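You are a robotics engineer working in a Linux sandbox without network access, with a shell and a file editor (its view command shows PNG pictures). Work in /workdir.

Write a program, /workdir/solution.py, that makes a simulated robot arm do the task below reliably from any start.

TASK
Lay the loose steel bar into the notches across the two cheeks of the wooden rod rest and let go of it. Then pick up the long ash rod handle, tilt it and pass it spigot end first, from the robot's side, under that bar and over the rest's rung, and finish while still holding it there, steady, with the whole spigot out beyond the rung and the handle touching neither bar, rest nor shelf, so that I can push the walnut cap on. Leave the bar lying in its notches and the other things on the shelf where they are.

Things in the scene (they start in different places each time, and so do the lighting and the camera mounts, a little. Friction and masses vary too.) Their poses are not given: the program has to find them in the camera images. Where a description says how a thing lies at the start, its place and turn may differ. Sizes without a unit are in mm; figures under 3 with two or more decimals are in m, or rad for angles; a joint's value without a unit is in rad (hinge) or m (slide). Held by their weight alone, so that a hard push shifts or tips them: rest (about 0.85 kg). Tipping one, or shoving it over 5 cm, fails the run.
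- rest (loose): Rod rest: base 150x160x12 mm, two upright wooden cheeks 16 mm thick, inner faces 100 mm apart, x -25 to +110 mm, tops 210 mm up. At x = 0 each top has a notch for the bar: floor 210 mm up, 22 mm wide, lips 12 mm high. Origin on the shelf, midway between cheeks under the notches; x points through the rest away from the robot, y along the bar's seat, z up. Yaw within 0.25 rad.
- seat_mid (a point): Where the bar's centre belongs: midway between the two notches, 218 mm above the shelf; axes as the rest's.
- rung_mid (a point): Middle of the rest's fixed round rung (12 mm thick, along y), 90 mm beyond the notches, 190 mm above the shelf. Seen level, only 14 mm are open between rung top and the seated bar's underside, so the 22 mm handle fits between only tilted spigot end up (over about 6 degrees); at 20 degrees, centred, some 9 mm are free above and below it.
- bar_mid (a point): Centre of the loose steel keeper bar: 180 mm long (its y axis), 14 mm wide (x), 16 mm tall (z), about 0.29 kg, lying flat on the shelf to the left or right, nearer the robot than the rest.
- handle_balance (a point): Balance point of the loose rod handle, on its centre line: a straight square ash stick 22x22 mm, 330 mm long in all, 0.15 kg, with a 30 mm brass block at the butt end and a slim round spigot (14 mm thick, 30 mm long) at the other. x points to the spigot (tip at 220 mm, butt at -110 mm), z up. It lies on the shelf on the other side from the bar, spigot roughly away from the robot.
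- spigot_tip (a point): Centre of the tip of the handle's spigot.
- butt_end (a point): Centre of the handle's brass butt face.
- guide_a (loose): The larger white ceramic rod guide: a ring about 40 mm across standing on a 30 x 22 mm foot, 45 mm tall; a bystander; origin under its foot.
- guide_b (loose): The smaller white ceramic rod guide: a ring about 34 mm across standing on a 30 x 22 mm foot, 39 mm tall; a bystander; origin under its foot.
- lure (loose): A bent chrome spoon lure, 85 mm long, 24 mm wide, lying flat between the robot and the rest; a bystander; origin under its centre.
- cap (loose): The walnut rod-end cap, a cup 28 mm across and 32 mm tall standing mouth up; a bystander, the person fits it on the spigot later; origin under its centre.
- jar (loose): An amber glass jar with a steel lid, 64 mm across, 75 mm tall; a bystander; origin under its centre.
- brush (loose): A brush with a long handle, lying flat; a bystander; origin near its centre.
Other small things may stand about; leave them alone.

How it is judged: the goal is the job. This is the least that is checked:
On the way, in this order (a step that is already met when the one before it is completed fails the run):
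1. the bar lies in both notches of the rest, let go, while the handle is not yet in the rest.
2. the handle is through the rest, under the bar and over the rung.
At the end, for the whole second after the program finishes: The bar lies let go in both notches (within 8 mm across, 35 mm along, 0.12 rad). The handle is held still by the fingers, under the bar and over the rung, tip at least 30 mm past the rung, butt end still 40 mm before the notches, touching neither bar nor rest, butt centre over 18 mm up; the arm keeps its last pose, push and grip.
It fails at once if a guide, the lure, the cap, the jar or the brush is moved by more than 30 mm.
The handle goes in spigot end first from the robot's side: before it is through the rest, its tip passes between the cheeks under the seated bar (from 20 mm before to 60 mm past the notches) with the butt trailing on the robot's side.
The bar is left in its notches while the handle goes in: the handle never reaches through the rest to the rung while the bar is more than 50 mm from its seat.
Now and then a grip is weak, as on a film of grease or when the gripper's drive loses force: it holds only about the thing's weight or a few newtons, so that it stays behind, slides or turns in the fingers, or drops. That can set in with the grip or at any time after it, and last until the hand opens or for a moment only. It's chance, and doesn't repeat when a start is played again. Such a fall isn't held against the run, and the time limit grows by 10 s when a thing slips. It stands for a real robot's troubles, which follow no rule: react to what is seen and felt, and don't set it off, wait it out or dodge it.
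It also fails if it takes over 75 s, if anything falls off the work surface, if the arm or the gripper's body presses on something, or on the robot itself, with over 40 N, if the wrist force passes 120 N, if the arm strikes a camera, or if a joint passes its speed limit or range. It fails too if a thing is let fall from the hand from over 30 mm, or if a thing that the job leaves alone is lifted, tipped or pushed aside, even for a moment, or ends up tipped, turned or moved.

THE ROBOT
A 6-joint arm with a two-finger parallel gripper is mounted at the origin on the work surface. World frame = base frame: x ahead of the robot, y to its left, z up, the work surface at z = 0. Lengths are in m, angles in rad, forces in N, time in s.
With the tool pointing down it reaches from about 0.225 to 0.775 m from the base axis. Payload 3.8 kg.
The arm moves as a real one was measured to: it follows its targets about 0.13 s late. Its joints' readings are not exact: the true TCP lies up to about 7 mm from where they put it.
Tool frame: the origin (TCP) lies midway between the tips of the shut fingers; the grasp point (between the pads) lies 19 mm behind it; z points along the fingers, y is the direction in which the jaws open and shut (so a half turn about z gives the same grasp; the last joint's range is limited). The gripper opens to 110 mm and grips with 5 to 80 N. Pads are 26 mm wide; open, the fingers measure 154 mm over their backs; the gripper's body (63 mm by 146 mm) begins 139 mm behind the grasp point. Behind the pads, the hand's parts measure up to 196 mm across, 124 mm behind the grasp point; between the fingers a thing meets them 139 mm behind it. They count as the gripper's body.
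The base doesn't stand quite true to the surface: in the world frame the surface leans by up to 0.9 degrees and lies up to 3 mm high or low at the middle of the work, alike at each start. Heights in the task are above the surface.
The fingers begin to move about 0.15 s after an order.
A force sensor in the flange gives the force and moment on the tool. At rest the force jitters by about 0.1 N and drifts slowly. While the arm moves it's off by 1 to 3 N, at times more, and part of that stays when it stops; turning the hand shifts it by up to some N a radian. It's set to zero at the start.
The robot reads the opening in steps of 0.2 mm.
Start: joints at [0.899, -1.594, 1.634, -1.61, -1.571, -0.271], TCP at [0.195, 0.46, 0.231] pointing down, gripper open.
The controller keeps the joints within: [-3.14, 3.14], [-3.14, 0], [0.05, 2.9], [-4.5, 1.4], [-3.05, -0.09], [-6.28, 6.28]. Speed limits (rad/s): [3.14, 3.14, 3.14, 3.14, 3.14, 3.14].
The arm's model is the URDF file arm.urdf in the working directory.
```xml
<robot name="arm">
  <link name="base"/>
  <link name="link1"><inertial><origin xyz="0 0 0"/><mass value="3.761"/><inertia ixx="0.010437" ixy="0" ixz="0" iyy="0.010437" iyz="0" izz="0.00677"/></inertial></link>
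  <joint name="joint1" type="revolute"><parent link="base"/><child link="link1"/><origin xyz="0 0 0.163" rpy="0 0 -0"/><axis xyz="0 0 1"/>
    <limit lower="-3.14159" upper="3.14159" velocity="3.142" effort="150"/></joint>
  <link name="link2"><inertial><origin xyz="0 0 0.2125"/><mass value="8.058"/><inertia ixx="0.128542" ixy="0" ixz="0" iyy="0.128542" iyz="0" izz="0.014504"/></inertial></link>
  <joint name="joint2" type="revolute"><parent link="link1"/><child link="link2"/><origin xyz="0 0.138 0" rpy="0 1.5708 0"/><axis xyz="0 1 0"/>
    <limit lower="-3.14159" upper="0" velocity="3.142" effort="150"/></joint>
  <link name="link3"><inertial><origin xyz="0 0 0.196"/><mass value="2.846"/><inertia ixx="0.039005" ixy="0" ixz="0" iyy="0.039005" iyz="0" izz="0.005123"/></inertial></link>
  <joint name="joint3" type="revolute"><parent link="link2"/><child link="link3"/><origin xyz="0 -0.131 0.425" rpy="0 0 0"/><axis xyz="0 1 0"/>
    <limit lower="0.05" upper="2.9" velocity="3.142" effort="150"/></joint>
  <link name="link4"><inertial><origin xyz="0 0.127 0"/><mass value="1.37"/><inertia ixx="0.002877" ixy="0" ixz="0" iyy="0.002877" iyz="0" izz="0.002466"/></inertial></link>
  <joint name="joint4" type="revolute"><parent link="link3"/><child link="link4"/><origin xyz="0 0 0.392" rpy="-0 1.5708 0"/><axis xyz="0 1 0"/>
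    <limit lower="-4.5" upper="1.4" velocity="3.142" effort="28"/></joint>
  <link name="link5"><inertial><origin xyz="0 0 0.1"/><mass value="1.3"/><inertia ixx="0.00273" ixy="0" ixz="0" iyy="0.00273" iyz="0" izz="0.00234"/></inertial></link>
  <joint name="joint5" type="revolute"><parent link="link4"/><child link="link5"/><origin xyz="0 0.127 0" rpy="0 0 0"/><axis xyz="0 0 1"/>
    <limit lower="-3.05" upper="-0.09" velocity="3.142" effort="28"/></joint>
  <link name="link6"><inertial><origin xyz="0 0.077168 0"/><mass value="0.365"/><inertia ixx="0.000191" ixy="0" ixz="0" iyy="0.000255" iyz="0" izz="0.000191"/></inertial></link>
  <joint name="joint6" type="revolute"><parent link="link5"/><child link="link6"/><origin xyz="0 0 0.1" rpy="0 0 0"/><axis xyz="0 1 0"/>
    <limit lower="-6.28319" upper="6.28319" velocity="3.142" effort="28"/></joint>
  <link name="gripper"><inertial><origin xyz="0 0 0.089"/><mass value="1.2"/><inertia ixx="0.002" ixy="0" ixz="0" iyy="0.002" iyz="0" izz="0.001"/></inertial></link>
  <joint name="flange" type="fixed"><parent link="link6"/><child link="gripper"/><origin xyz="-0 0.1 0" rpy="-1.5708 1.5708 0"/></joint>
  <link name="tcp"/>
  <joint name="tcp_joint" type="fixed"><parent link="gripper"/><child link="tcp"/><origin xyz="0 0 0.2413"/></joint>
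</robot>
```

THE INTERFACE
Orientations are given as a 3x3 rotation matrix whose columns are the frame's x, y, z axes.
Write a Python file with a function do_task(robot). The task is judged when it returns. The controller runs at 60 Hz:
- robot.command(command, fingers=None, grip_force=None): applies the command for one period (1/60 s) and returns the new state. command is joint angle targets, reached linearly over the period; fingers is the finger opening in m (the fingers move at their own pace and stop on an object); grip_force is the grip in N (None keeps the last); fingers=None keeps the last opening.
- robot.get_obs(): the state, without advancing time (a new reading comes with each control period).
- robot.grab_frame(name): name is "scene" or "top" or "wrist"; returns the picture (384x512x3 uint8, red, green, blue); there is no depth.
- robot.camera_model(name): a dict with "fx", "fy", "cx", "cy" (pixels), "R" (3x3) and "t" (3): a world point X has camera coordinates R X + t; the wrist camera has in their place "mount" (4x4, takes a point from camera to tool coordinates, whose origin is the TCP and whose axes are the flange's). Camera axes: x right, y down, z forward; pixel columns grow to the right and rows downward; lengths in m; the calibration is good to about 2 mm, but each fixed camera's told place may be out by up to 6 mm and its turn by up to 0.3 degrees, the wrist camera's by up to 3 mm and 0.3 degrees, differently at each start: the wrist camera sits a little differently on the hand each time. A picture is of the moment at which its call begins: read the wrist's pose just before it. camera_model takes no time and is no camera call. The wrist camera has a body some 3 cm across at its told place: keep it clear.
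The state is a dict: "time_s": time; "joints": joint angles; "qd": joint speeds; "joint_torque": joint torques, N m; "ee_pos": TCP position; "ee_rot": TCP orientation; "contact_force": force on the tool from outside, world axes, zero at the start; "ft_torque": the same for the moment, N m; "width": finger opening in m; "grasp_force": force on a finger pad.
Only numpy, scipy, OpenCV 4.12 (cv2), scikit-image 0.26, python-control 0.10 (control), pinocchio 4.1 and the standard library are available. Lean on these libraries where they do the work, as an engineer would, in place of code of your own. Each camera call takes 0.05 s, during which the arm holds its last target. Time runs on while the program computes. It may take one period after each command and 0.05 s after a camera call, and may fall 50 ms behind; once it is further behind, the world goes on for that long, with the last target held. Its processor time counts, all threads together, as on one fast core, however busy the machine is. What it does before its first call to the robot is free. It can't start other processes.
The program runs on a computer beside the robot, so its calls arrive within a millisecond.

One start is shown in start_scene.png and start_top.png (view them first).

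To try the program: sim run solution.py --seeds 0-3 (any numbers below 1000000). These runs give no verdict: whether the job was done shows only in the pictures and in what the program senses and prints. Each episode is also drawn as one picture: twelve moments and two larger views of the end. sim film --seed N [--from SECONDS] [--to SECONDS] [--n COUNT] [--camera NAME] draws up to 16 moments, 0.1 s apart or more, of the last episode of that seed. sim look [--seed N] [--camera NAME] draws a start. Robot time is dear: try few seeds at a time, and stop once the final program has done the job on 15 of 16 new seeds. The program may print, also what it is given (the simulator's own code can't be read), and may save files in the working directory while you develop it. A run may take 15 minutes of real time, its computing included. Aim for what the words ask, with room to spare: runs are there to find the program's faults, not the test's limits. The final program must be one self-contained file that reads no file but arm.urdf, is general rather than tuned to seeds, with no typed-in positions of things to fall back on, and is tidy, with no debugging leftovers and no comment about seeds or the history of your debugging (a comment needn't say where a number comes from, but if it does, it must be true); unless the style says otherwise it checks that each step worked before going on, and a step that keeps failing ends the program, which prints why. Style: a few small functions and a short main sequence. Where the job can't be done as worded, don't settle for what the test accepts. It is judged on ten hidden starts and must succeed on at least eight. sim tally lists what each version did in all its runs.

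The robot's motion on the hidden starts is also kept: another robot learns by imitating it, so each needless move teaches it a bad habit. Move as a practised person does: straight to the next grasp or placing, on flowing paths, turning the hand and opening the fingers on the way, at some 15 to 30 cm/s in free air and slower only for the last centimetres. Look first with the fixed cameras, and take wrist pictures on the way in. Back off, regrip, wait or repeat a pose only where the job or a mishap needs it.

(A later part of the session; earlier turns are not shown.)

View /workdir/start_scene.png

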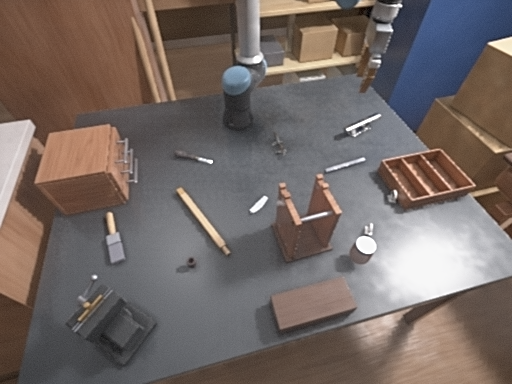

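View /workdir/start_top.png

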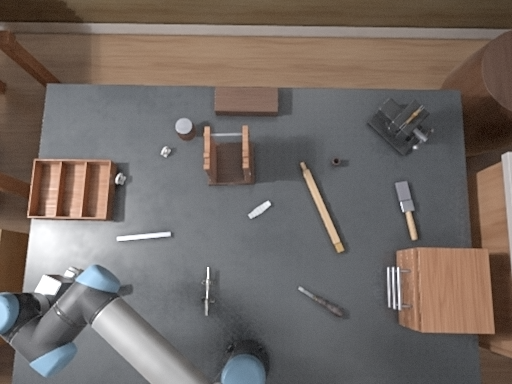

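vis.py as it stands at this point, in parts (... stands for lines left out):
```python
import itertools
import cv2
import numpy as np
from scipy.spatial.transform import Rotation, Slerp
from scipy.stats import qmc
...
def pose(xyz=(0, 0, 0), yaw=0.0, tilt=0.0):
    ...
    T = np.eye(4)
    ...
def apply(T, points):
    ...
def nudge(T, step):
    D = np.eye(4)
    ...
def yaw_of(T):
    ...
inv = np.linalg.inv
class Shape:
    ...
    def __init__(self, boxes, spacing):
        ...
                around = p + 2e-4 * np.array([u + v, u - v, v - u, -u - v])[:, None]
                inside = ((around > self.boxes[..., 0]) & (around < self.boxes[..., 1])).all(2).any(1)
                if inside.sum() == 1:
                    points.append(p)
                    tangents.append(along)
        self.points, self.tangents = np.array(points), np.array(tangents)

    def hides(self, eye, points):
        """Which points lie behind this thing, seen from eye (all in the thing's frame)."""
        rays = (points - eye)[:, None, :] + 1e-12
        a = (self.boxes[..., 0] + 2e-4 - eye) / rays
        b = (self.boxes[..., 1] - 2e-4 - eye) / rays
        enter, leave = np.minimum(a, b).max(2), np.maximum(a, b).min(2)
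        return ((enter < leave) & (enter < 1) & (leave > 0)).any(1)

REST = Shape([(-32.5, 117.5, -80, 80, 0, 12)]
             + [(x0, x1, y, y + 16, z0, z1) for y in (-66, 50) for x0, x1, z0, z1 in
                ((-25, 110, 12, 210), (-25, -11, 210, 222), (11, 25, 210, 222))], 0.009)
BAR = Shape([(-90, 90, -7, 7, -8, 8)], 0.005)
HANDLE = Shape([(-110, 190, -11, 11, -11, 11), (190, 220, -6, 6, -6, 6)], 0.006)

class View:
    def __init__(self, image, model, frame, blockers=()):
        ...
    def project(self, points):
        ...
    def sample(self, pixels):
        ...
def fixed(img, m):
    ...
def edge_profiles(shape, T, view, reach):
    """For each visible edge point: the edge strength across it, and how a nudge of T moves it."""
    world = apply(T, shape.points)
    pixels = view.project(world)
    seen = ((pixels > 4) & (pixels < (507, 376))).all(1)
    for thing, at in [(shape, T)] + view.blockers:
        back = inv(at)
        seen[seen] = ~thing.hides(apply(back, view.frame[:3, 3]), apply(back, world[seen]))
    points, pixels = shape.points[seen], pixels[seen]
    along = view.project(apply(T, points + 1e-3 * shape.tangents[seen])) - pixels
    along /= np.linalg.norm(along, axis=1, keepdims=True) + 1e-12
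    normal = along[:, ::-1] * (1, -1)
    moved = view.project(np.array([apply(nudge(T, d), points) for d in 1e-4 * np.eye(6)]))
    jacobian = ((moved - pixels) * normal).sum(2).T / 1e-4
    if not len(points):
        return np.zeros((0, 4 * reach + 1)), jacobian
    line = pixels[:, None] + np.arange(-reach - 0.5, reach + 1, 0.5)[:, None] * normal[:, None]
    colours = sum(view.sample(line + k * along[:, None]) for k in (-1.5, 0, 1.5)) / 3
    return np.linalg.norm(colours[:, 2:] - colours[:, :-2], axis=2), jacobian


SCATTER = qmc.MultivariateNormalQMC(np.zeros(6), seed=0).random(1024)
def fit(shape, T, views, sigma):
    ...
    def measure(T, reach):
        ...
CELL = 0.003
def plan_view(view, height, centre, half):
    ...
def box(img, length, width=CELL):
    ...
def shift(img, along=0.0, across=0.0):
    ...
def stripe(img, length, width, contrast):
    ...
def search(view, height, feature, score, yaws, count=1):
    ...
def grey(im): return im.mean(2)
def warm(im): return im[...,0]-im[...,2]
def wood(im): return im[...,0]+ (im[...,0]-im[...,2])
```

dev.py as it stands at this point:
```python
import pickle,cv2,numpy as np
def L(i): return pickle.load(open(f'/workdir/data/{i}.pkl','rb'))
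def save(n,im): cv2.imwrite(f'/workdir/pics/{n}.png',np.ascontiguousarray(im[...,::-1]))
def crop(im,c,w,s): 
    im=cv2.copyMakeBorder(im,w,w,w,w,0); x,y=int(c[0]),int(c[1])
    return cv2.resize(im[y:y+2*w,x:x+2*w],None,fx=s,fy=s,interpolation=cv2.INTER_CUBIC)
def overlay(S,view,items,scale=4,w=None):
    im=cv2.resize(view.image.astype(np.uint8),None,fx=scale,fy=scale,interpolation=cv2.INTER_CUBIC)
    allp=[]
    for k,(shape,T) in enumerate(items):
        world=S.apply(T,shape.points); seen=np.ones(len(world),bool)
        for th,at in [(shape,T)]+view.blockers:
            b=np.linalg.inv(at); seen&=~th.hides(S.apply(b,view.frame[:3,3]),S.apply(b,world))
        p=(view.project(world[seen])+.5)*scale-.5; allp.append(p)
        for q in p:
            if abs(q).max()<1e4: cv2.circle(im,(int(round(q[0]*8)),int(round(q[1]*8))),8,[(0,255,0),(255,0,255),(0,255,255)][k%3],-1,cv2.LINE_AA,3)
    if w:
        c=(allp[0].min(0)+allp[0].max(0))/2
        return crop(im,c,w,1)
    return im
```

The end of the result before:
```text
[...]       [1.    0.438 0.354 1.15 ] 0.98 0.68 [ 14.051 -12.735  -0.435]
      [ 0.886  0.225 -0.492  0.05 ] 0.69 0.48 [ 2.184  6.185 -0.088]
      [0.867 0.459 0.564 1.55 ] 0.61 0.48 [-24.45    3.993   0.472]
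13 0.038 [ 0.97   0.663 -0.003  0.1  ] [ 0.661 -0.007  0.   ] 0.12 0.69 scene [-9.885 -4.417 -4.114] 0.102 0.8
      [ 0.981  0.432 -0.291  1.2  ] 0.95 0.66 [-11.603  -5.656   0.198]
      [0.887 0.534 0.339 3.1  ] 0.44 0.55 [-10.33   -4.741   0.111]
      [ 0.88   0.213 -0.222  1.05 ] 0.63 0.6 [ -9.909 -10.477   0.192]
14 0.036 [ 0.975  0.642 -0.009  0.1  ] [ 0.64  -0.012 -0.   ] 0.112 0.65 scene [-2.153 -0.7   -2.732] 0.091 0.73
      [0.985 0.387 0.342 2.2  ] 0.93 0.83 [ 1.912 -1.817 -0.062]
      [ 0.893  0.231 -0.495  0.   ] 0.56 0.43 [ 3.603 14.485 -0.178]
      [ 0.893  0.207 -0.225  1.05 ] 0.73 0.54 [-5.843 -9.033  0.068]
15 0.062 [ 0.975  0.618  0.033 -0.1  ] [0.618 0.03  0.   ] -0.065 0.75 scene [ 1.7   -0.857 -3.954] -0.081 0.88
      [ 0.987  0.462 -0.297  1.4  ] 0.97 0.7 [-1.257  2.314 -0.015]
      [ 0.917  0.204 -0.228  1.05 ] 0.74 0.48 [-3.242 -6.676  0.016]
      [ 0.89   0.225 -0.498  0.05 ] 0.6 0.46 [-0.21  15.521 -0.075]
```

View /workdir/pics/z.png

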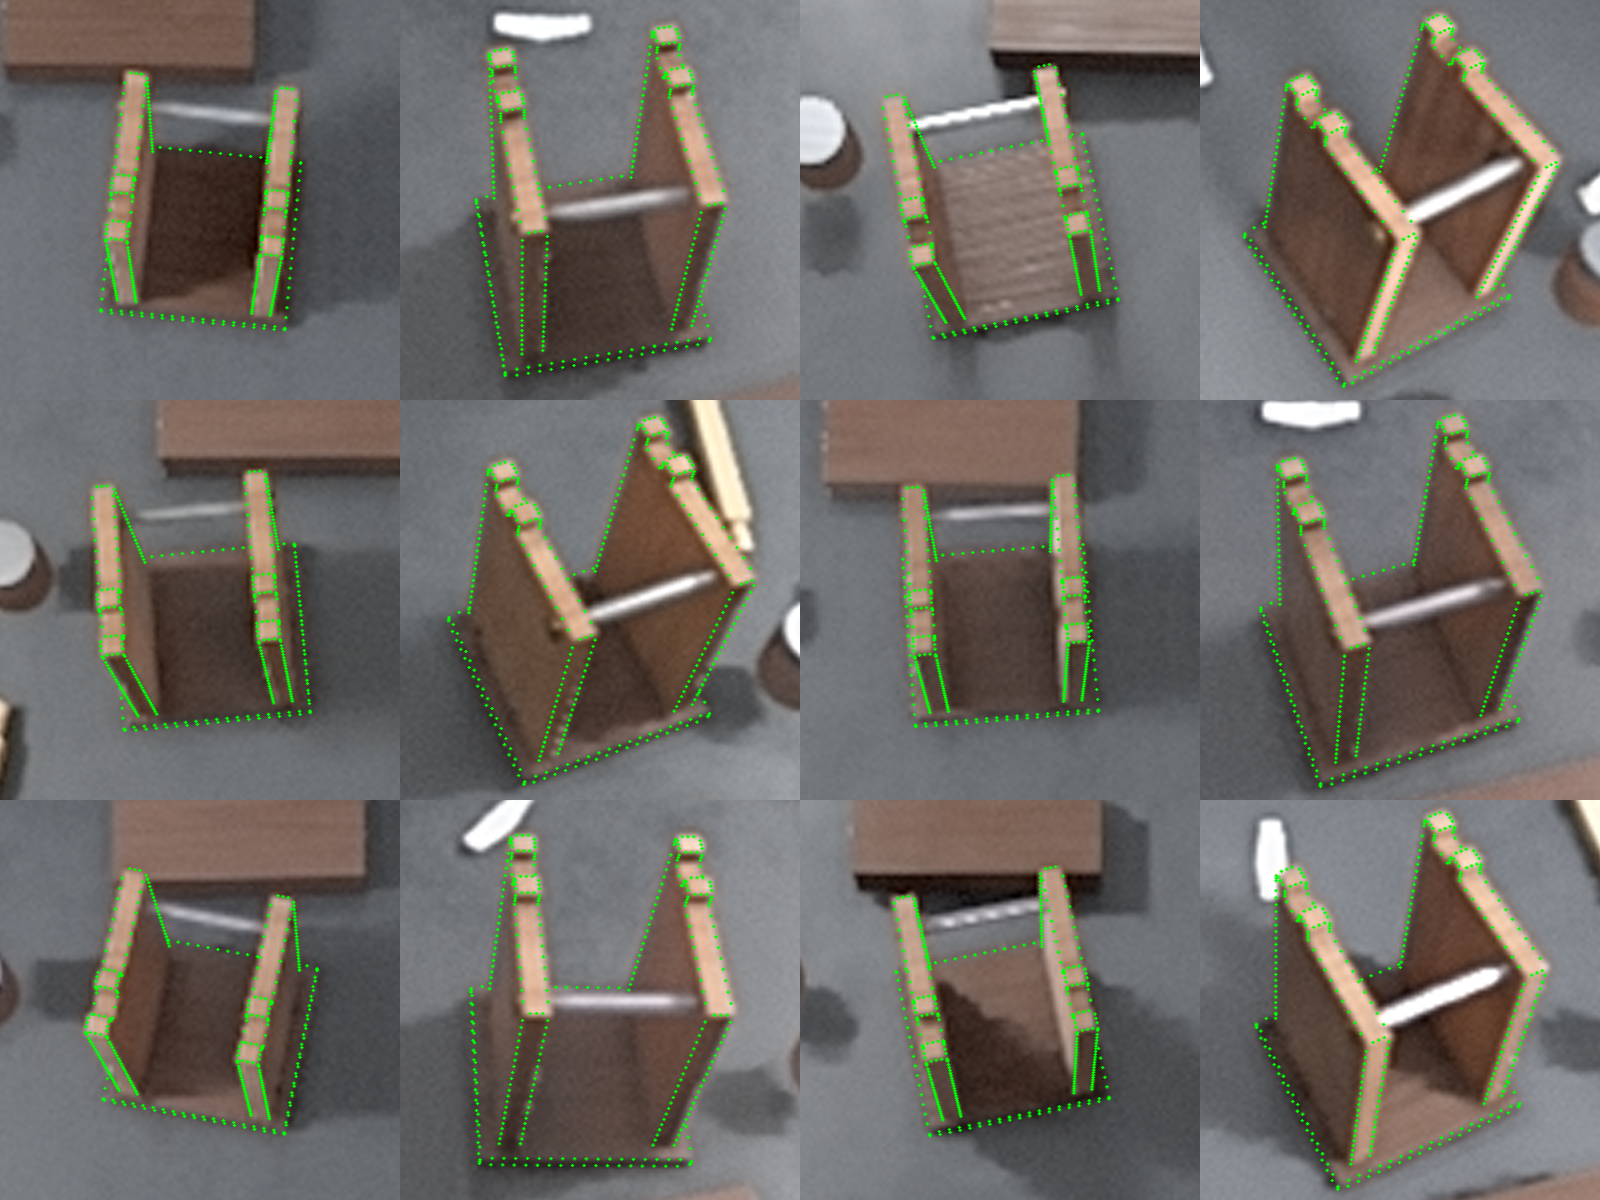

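```bash
cd /workdir; python3 - <<'E'
s=open('vis.py').read()
a=s.index('    def hides(self'); b=s.index('REST = Shape')
s=s[:a]+'''
def hides(boxes, T, eye, points):
    """Which points, seen from eye, lie behind the boxes placed at T."""
    eye, points = apply(inv(T), eye), apply(inv(T), points)
    rays = (points - eye)[:, None, :] + 1e-12
    a, b = (boxes[..., 0] + 2e-4 - eye) / rays, (boxes[..., 1] - 2e-4 - eye) / rays
    enter, leave = np.minimum(a, b).max(2), np.maximum(a, b).min(2)
    return ((enter < leave) & (enter < 1) & (leave > 0)).any(1)


def hand_boxes(width):
    fingers = [[(-0.016, 0.016), sorted((side * (width / 2 - 0.003), side * (width / 2 + thick))), (z - 0.03, z + 0.002)]
               for side in (-1, 1) for z, thick in ((0, 0.012), (-0.03, 0.021), (-0.06, 0.03), (-0.09, 0.04))]
    blocks = [[(-0.02, 0.02), sorted((side * (width / 2 - 0.003), side * 0.1)), (-0.16, -0.115)] for side in (-1, 1)]
    return np.array(fingers + blocks + [[(-0.032, 0.032), (-0.075, 0.075), (-0.35, -0.165)]])

'''+s[b:]
s=s.replace('''    for thing, at in [(shape, T)] + view.blockers:
        back = inv(at)
        seen[seen] = ~thing.hides(apply(back, view.frame[:3, 3]), apply(back, world[seen]))
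''','''    for boxes, at in [(shape.boxes, T)] + view.blockers:
        seen[seen] = ~hides(boxes, at, view.frame[:3, 3], world[seen])
''')
open('vis.py','w').write(s)
s=open('dev.py').read()
s=s.replace("[(shape,T)]+view.blockers","[(shape.boxes,T)]+view.blockers").replace("b=np.linalg.inv(at); seen&=~th.hides(S.apply(b,view.frame[:3,3]),S.apply(b,world))","seen&=~S.hides(th,at,view.frame[:3,3],world)")
open('dev.py','w').write(s)
E
cat > mot.py <<'E'

import pinocchio as pin
from collections import deque
from scipy.interpolate import BPoly
DT = 1 / 60
FAST, SLOW = 0.26, 0.06

class Arm:
    def __init__(self, robot):
        self.robot = robot
        self.model = pin.buildModelFromUrdf("arm.urdf")
        self.data = self.model.createData()
        self.tcp = self.model.getFrameId("tcp")
        self.state = robot.get_obs()
        self.window = np.hanning(24)[1:-1]
        self.fingers, self.force = None, None
        self.halt()

    def halt(self):
        self.q = np.array(self.state["joints"])
        self.aim = self.tool()
        self.recent = deque([self.q] * len(self.window), len(self.window))

    def tool(self):
        T = np.eye(4)
        T[:3, :3], T[:3, 3] = self.state["ee_rot"], self.state["ee_pos"]
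        return T

    def solve(self, T):
        q = self.q
        for _ in range(3):
            J = pin.computeFrameJacobian(self.model, self.data, q, self.tcp)
            pin.framesForwardKinematics(self.model, self.data, q)
            miss = pin.log6(self.data.oMf[self.tcp].actInv(pin.SE3(T))).vector
            q = q + np.linalg.solve(J.T @ J + 1e-5 * np.eye(6), J.T @ miss)
        return q

    def tick(self):
        self.recent.append(self.q)
        self.state = self.robot.command(np.average(self.recent, 0, self.window), self.fingers, self.force)

    def wait(self, seconds):
        for _ in range(round(seconds / DT)):
            self.tick()

    def go(self, *poses, speed=FAST, until=None):
        start = self.aim
        knots = [np.r_[T[:3, 3], pin.log3(start[:3, :3].T @ T[:3, :3])] for T in (start, *poses)]
        curve = BPoly(np.array(knots)[:, None], [0, 1])
        u = np.linspace(0, 1, 50)
        d = np.diff(curve(u), axis=0)
        t = np.r_[0, np.cumsum(np.maximum(np.linalg.norm(d[:, :3], axis=1) / speed, np.linalg.norm(d[:, 3:], axis=1) / 1.2) + 1e-6)]
        for p in curve(np.interp(np.linspace(0, t[-1], int(t[-1] / DT) + 2)[1:], t, u)):
            self.aim = pose(p[:3])
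            self.aim[:3, :3] = start[:3, :3] @ pin.exp3(p[3:])
            self.q = self.solve(self.aim)
            self.tick()
            if until and until():
                self.halt()
                return True
        return False

    def look(self, name):
        self.state = self.robot.get_obs()
        tool, model = self.tool(), self.robot.camera_model(name)
        if name == "wrist":
            frame = tool @ model["mount"]
        else:
            frame = pose(model["t"]); frame[:3, :3] = model["R"]; frame = inv(frame)
        v = View(self.robot.grab_frame(name), model, frame, [(hand_boxes(self.state["width"]), tool)])
        v.tool = tool
        return v

def up(T, h): return pose((0,0,h)) @ T
FLIP = np.diag([1., -1, -1, 1])
def show(n,T,q): print(n, np.round(T[:3,3]*1000,1), np.round(Rotation.from_matrix(T[:3,:3]).as_euler('ZYX'),4), round(q,2))

def do_task(robot):
    arm = Arm(robot)
    top = arm.look('top'); scene = arm.look('scene')
    def rs(im):
        s=stripe(im,.135,.016,40); return (shift(s,.0425,.058)+shift(s,.0425,-.058))/2
    r=search(top,.213,wood,rs,np.arange(-.3,.31,.04),2)[0]
    rest,q=fit(REST,pose((r[1],r[2],0),r[3]),[top],(.006,.006,.001,.005,.005,.07)); show('rest',rest,q)
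    b=search(top,.014,grey,lambda im:stripe(im,.18,.014,20),np.arange(0,3.14,.05),3)
    bar,q=max((fit(BAR,pose((c[1],c[2],.008),c[3]-np.pi),[top],(.004,.002,.001,.0,.0,.02)) for c in b),key=lambda f:f[1]); show('bar',bar,q)
    c=search(top,.02,warm,lambda im:stripe(im,.33,.022,30),np.arange(-.7,.7,.04),2)[0]
    handle,q=fit(HANDLE,pose((c[1],c[2],.011),c[3])@pose((-.055,0,0)),[top],(.008,.002,.001,0,0,.02)); show('handle',handle,q)
    grip = pose((0,0,-.004))@FLIP
    arm.fingers=.06
    arm.go(up(bar@grip,.2),up(bar@grip,.08))
    arm.go(up(bar@grip,.05),speed=.12)
    bar,q=fit(BAR,bar,[arm.look('wrist')],(.007,.007,.005,.01,.01,.02)); show('bar',bar,q)
    arm.go(up(bar@grip,.025),speed=.1)
    arm.wait(.6)
    bar,q=fit(BAR,bar,[arm.look('wrist')],(.003,.003,.005,.01,.01,.01)); show('bar',bar,q)
    arm.go(bar@grip,speed=SLOW)
    arm.wait(.35)
    arm.fingers,arm.force=0,40
    arm.wait(1.)
    arm.look('wrist')
    seat = pose((0,0,.218),-np.pi/2)
    T=rest@seat@grip
    arm.go(up(arm.aim,.03),speed=.12)
    arm.go(up(arm.aim,.28),up(T,.12),up(T,.05))
    v=arm.look('wrist'); v.blockers.append((BAR.boxes,v.tool@inv(grip)))
    rest,q=fit(REST,rest,[v],(.007,.007,.005,.01,.01,.015)); show('rest',rest,q)
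    arm.go(up(rest@seat@grip,.025),speed=.1)
    arm.wait(.6)
    v=arm.look('wrist')
    held,q=fit(BAR,v.tool@inv(grip),[v],(.003,.002,.002,.01,.02,.005)); show('inhand',inv(v.tool)@held,q)
    v.blockers.append((BAR.boxes,held))
    rest,q=fit(REST,rest,[v],(.003,.003,.003,.01,.01,.01)); show('rest',rest,q)
    grip=inv(held)@v.tool
    arm.go(up(rest@seat@grip,.005),speed=.05)
    f0=arm.state['contact_force'][2]
    print('touch',arm.go(up(rest@seat@grip,-.008),speed=.01,until=lambda:arm.state['contact_force'][2]-f0>4), (inv(rest@seat@grip)@arm.tool())[:3,3])
    arm.wait(.2)
    arm.fingers=.06
    arm.wait(.45)
    arm.go(up(arm.aim,.05),speed=.15)
    v=arm.look('wrist')
    b,q=fit(BAR,rest@seat,[v],(.003,.002,.002,.01,.02,.01)); show('seated',inv(rest@seat)@b,q)
    grip=pose((0,0,-.007),np.pi)@FLIP
    arm.go(up(handle@grip,.3),up(handle@grip,.12))
    handle,q=fit(HANDLE,handle,[arm.look('wrist')],(.007,.007,.005,.01,.01,.02)); show('handle',handle,q)
    arm.go(up(handle@grip,.03),speed=.15)
    handle,q=fit(HANDLE,handle,[arm.look('wrist')],(.003,.003,.004,.01,.01,.01)); show('handle',handle,q)
    arm.go(handle@grip,speed=SLOW)
    arm.wait(.35)
    arm.fingers,arm.force=0,50
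    arm.wait(1.)
    arm.look('wrist')
    def tip(x,z,deg): return rest@pose((x,0,z),0,np.radians(deg))@pose((-.22,0,0))@grip
    arm.go(up(arm.aim,.04),speed=.12)
    back=inv(rest)@arm.aim; back[0,3]=-.29; back[2,3]=.14
    arm.go(rest@back,tip(-.08,.17,12),tip(-.05,.17,14))
    arm.wait(.6)
    for n in ('wrist','top','scene'): arm.look(n)
    arm.go(tip(.02,.185,20),speed=.08)
    arm.go(tip(.07,.217,26),speed=.08)
    for n in ('wrist','top','scene'): arm.look(n)
    arm.go(tip(.145,.254,28),speed=.08)
    arm.wait(.7)
    for n in ('wrist','top','scene'): arm.look(n)
E
cat > rec.py <<'E'

import pickle as _pk, time as _tm
_task=do_task; _fit=fit; _LOG={'s':[],'f':[],'fits':[]}
def fit(shape,T,views,sigma,*a,**k):
    t=_tm.process_time(); r=_fit(shape,T,views,sigma,*a,**k)
    _LOG['fits'].append(dict(shape=[n for n in ('REST','BAR','HANDLE') if globals()[n] is shape][0],T=T,sigma=sigma,out=r,t=_LOG['s'][-1]['time_s'] if _LOG['s'] else 0,cpu=_tm.process_time()-t,
       views=[dict(v.__dict__,image=v.image.astype(np.uint8),blockers=list(v.blockers)) for v in views]))
    return r
class _Rec:
    def __init__(s,r): s.r=r
    def get_obs(s): return s.r.get_obs()
    def camera_model(s,n): return s.r.camera_model(n)
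    def command(s,q,fingers=None,grip_force=None):
        if '_hook' in globals(): fingers,grip_force=_hook(s.r.get_obs(),fingers,grip_force)
        o=s.r.command(q,fingers,grip_force); _LOG['s'].append(dict(o,cmd=np.array(q),fingers=fingers)); return o
    def grab_frame(s,n):
        o=s.r.get_obs(); im=s.r.grab_frame(n); _LOG['f'].append((n,o,s.r.camera_model(n),im)); return im
def do_task(robot):
    try: _task(_Rec(robot))
    finally:
        n='%d'%(_tm.time()*10%1e7)+str(int(_LOG['f'][0][3].sum())%1000)
        _pk.dump(_LOG,open(f'/workdir/data/r_{n}.pkl','wb')); print('LOG',n)
E
cat > go.sh <<'E'
#!/bin/bash
# usage: go.sh seeds files...
s=$1; shift; cat "$@" rec.py > devrun.py; sim run devrun.py --seeds $s | tee o.txt
python3 - <<'P'
import re,os
for s,h in re.findall(r'seed (\d+):.*?LOG (\w+)',open('o.txt').read(),re.S): os.rename(f'data/r_{h}.pkl',f'data/run{s}.pkl')
P
E
chmod +x go.sh; time ./go.sh 0 vis.py mot.py
```

```text
seed 0: ran (24.79 s, 0.56 s of it while the program computed)
  peaks (forces smoothed over 0.04 s; joint_speed as a share of its limit): {'wrist_N': 4.59, 'joint_speed': 0.35}
  printed:
    rest [ 6.517e+02 -4.440e+01  1.000e-01] [-0.0904  0.0004 -0.0058] 0.8
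    bar [ 443.6 -314.1    8.1] [-1.0681 -0.     -0.    ] 1.0
    handle [370.1 355.2  10.8] [0.2728 0.     0.    ] 0.7
    bar [ 448.7 -317.    14.4] [-1.0615 -0.003  -0.0021] 0.95
    bar [ 448.8 -316.7   16.1] [-1.0626 -0.0074 -0.0061] 0.97
    rest [656.7 -47.7   3. ] [-0.0889 -0.0094 -0.0179] 0.73
    inhand [ 0.1 -0.5 -3. ] [-9.0000e-04  3.2000e-03 -3.1406e+00] 0.89
    rest [657.  -46.8   2.6] [-0.0889 -0.0106 -0.0141] 0.69
    touch True [ 1.65652110e-05  9.03666831e-05 -1.18816855e-03]
    seated [ 0.1  0.1 -0.2] [ 0.0023 -0.0091  0.0003] 0.96
    handle [371.  358.2   7.8] [ 0.2777 -0.0016  0.0054] 0.97
    handle [370.8 358.    7.7] [ 0.2779 -0.0035  0.0054] 0.99
    LOG 2158131660
seed 0 drawn, picture: /workdir/pics/film_17_0.png
1 run

real	1m11.104s
user	0m0.116s
sys	0m0.051s
```

View /workdir/pics/film_17_0.png

```bash
cd /workdir; cat >> dev.py <<'E'
def R(i): return pickle.load(open(f'/workdir/data/run{i}.pkl','rb'))
def mkview(S,d):
    v=S.View.__new__(S.View); v.__dict__.update(d); v.image=v.image.astype(np.float32); return v
def grid(ims,n):
    ims=list(ims)+[np.zeros_like(ims[0])]*(-len(ims)%n)
    return np.vstack([np.hstack(ims[k:k+n]) for k in range(0,len(ims),n)])
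E
cat > t3.py <<'E'
from dev import *; import vis as S
import matplotlib; matplotlib.use('Agg'); import matplotlib.pyplot as plt, sys
r=R(sys.argv[1])
s=r['s']; t=np.array([x['time_s'] for x in s]); g=lambda k:np.array([x[k] for x in s])
f,a=plt.subplots(6,1,figsize=(18,13),sharex=True)
a[0].plot(t,g('contact_force')); a[1].plot(t,g('ft_torque')); a[2].plot(t,g('width')*1000); a[2].plot(t,g('grasp_force')); a[3].plot(t,g('ee_pos'))
a[4].plot(t[1:],np.linalg.norm(np.diff(g('ee_pos'),axis=0),axis=1)/np.diff(t)); a[5].plot(t,g('qd'))
for x in a:
    x.grid()
    for fr in r['f']: x.axvline(fr[1]['time_s'],c='k',lw=.3)
plt.tight_layout(); plt.savefig('pics/p.png',dpi=90)
E
python3 t3.py 0; python3 - <<'E'
from dev import *; import vis as S
r=R(0); print([round(f['cpu'],3) for f in r['fits']])
fs=[f for f in r['fits'] if 0<f['t']]
save('z',grid([overlay(S,mkview(S,f['views'][0]),[(getattr(S,f['shape']),f['out'][0])],2) for f in [fs[k] for k in (1,2,4,5,6,7)]],2))
save('z2',grid([f[3] for f in r['f'][-9:]],3))
E
```

View /workdir/pics/z.png

View /workdir/pics/z2.png

View /workdir/pics/p.png

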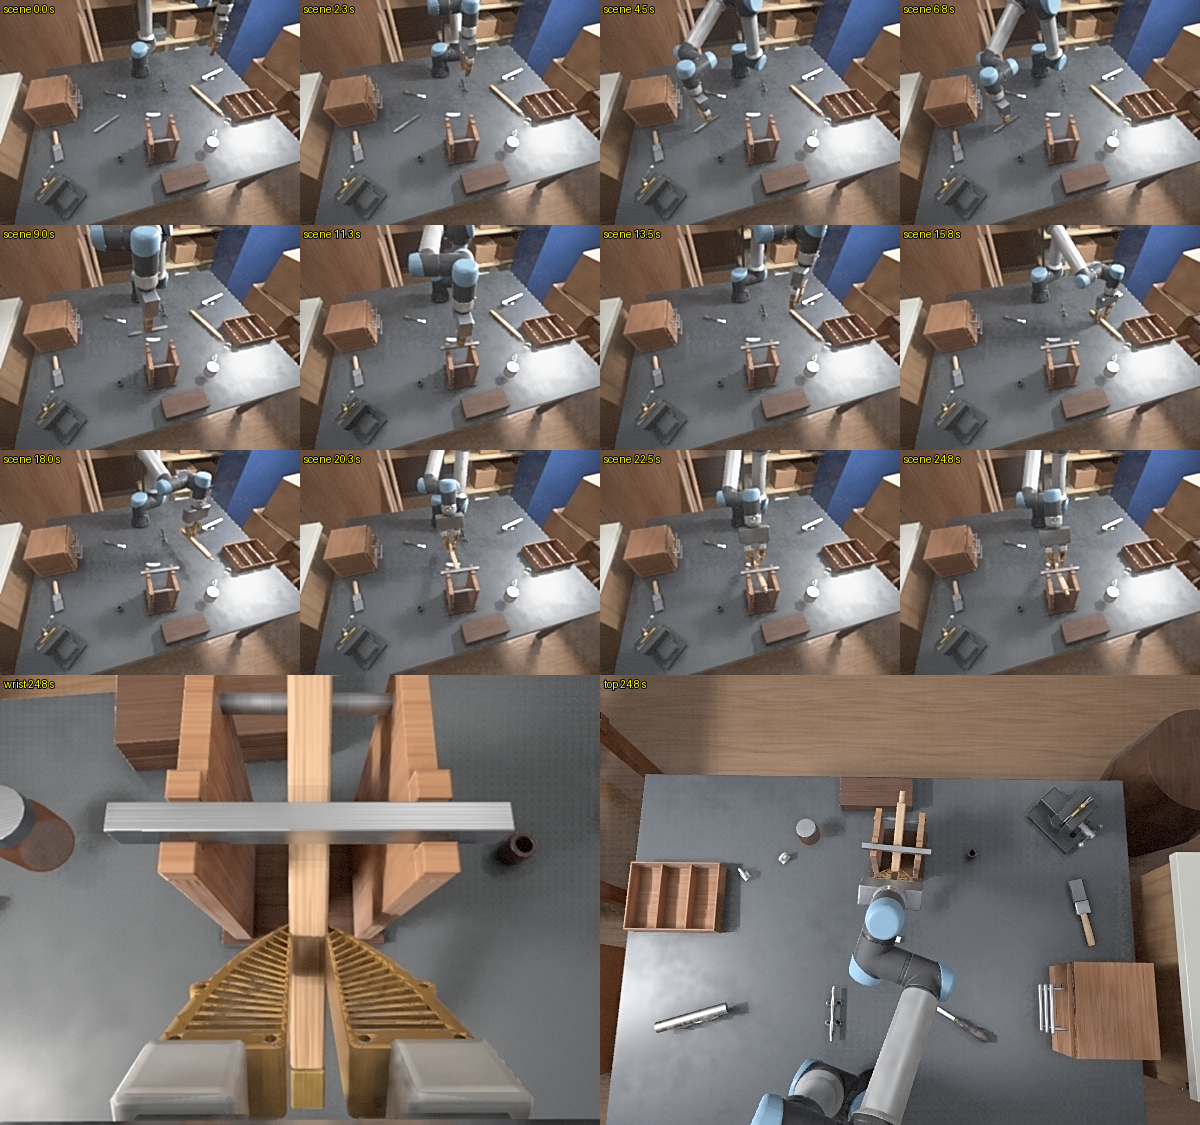

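```text
[0.076, 0.02, 0.016, 0.02, 0.02, 0.024, 0.014, 0.016, 0.039, 0.01, 0.02, 0.02, 0.028, 0.016]
```

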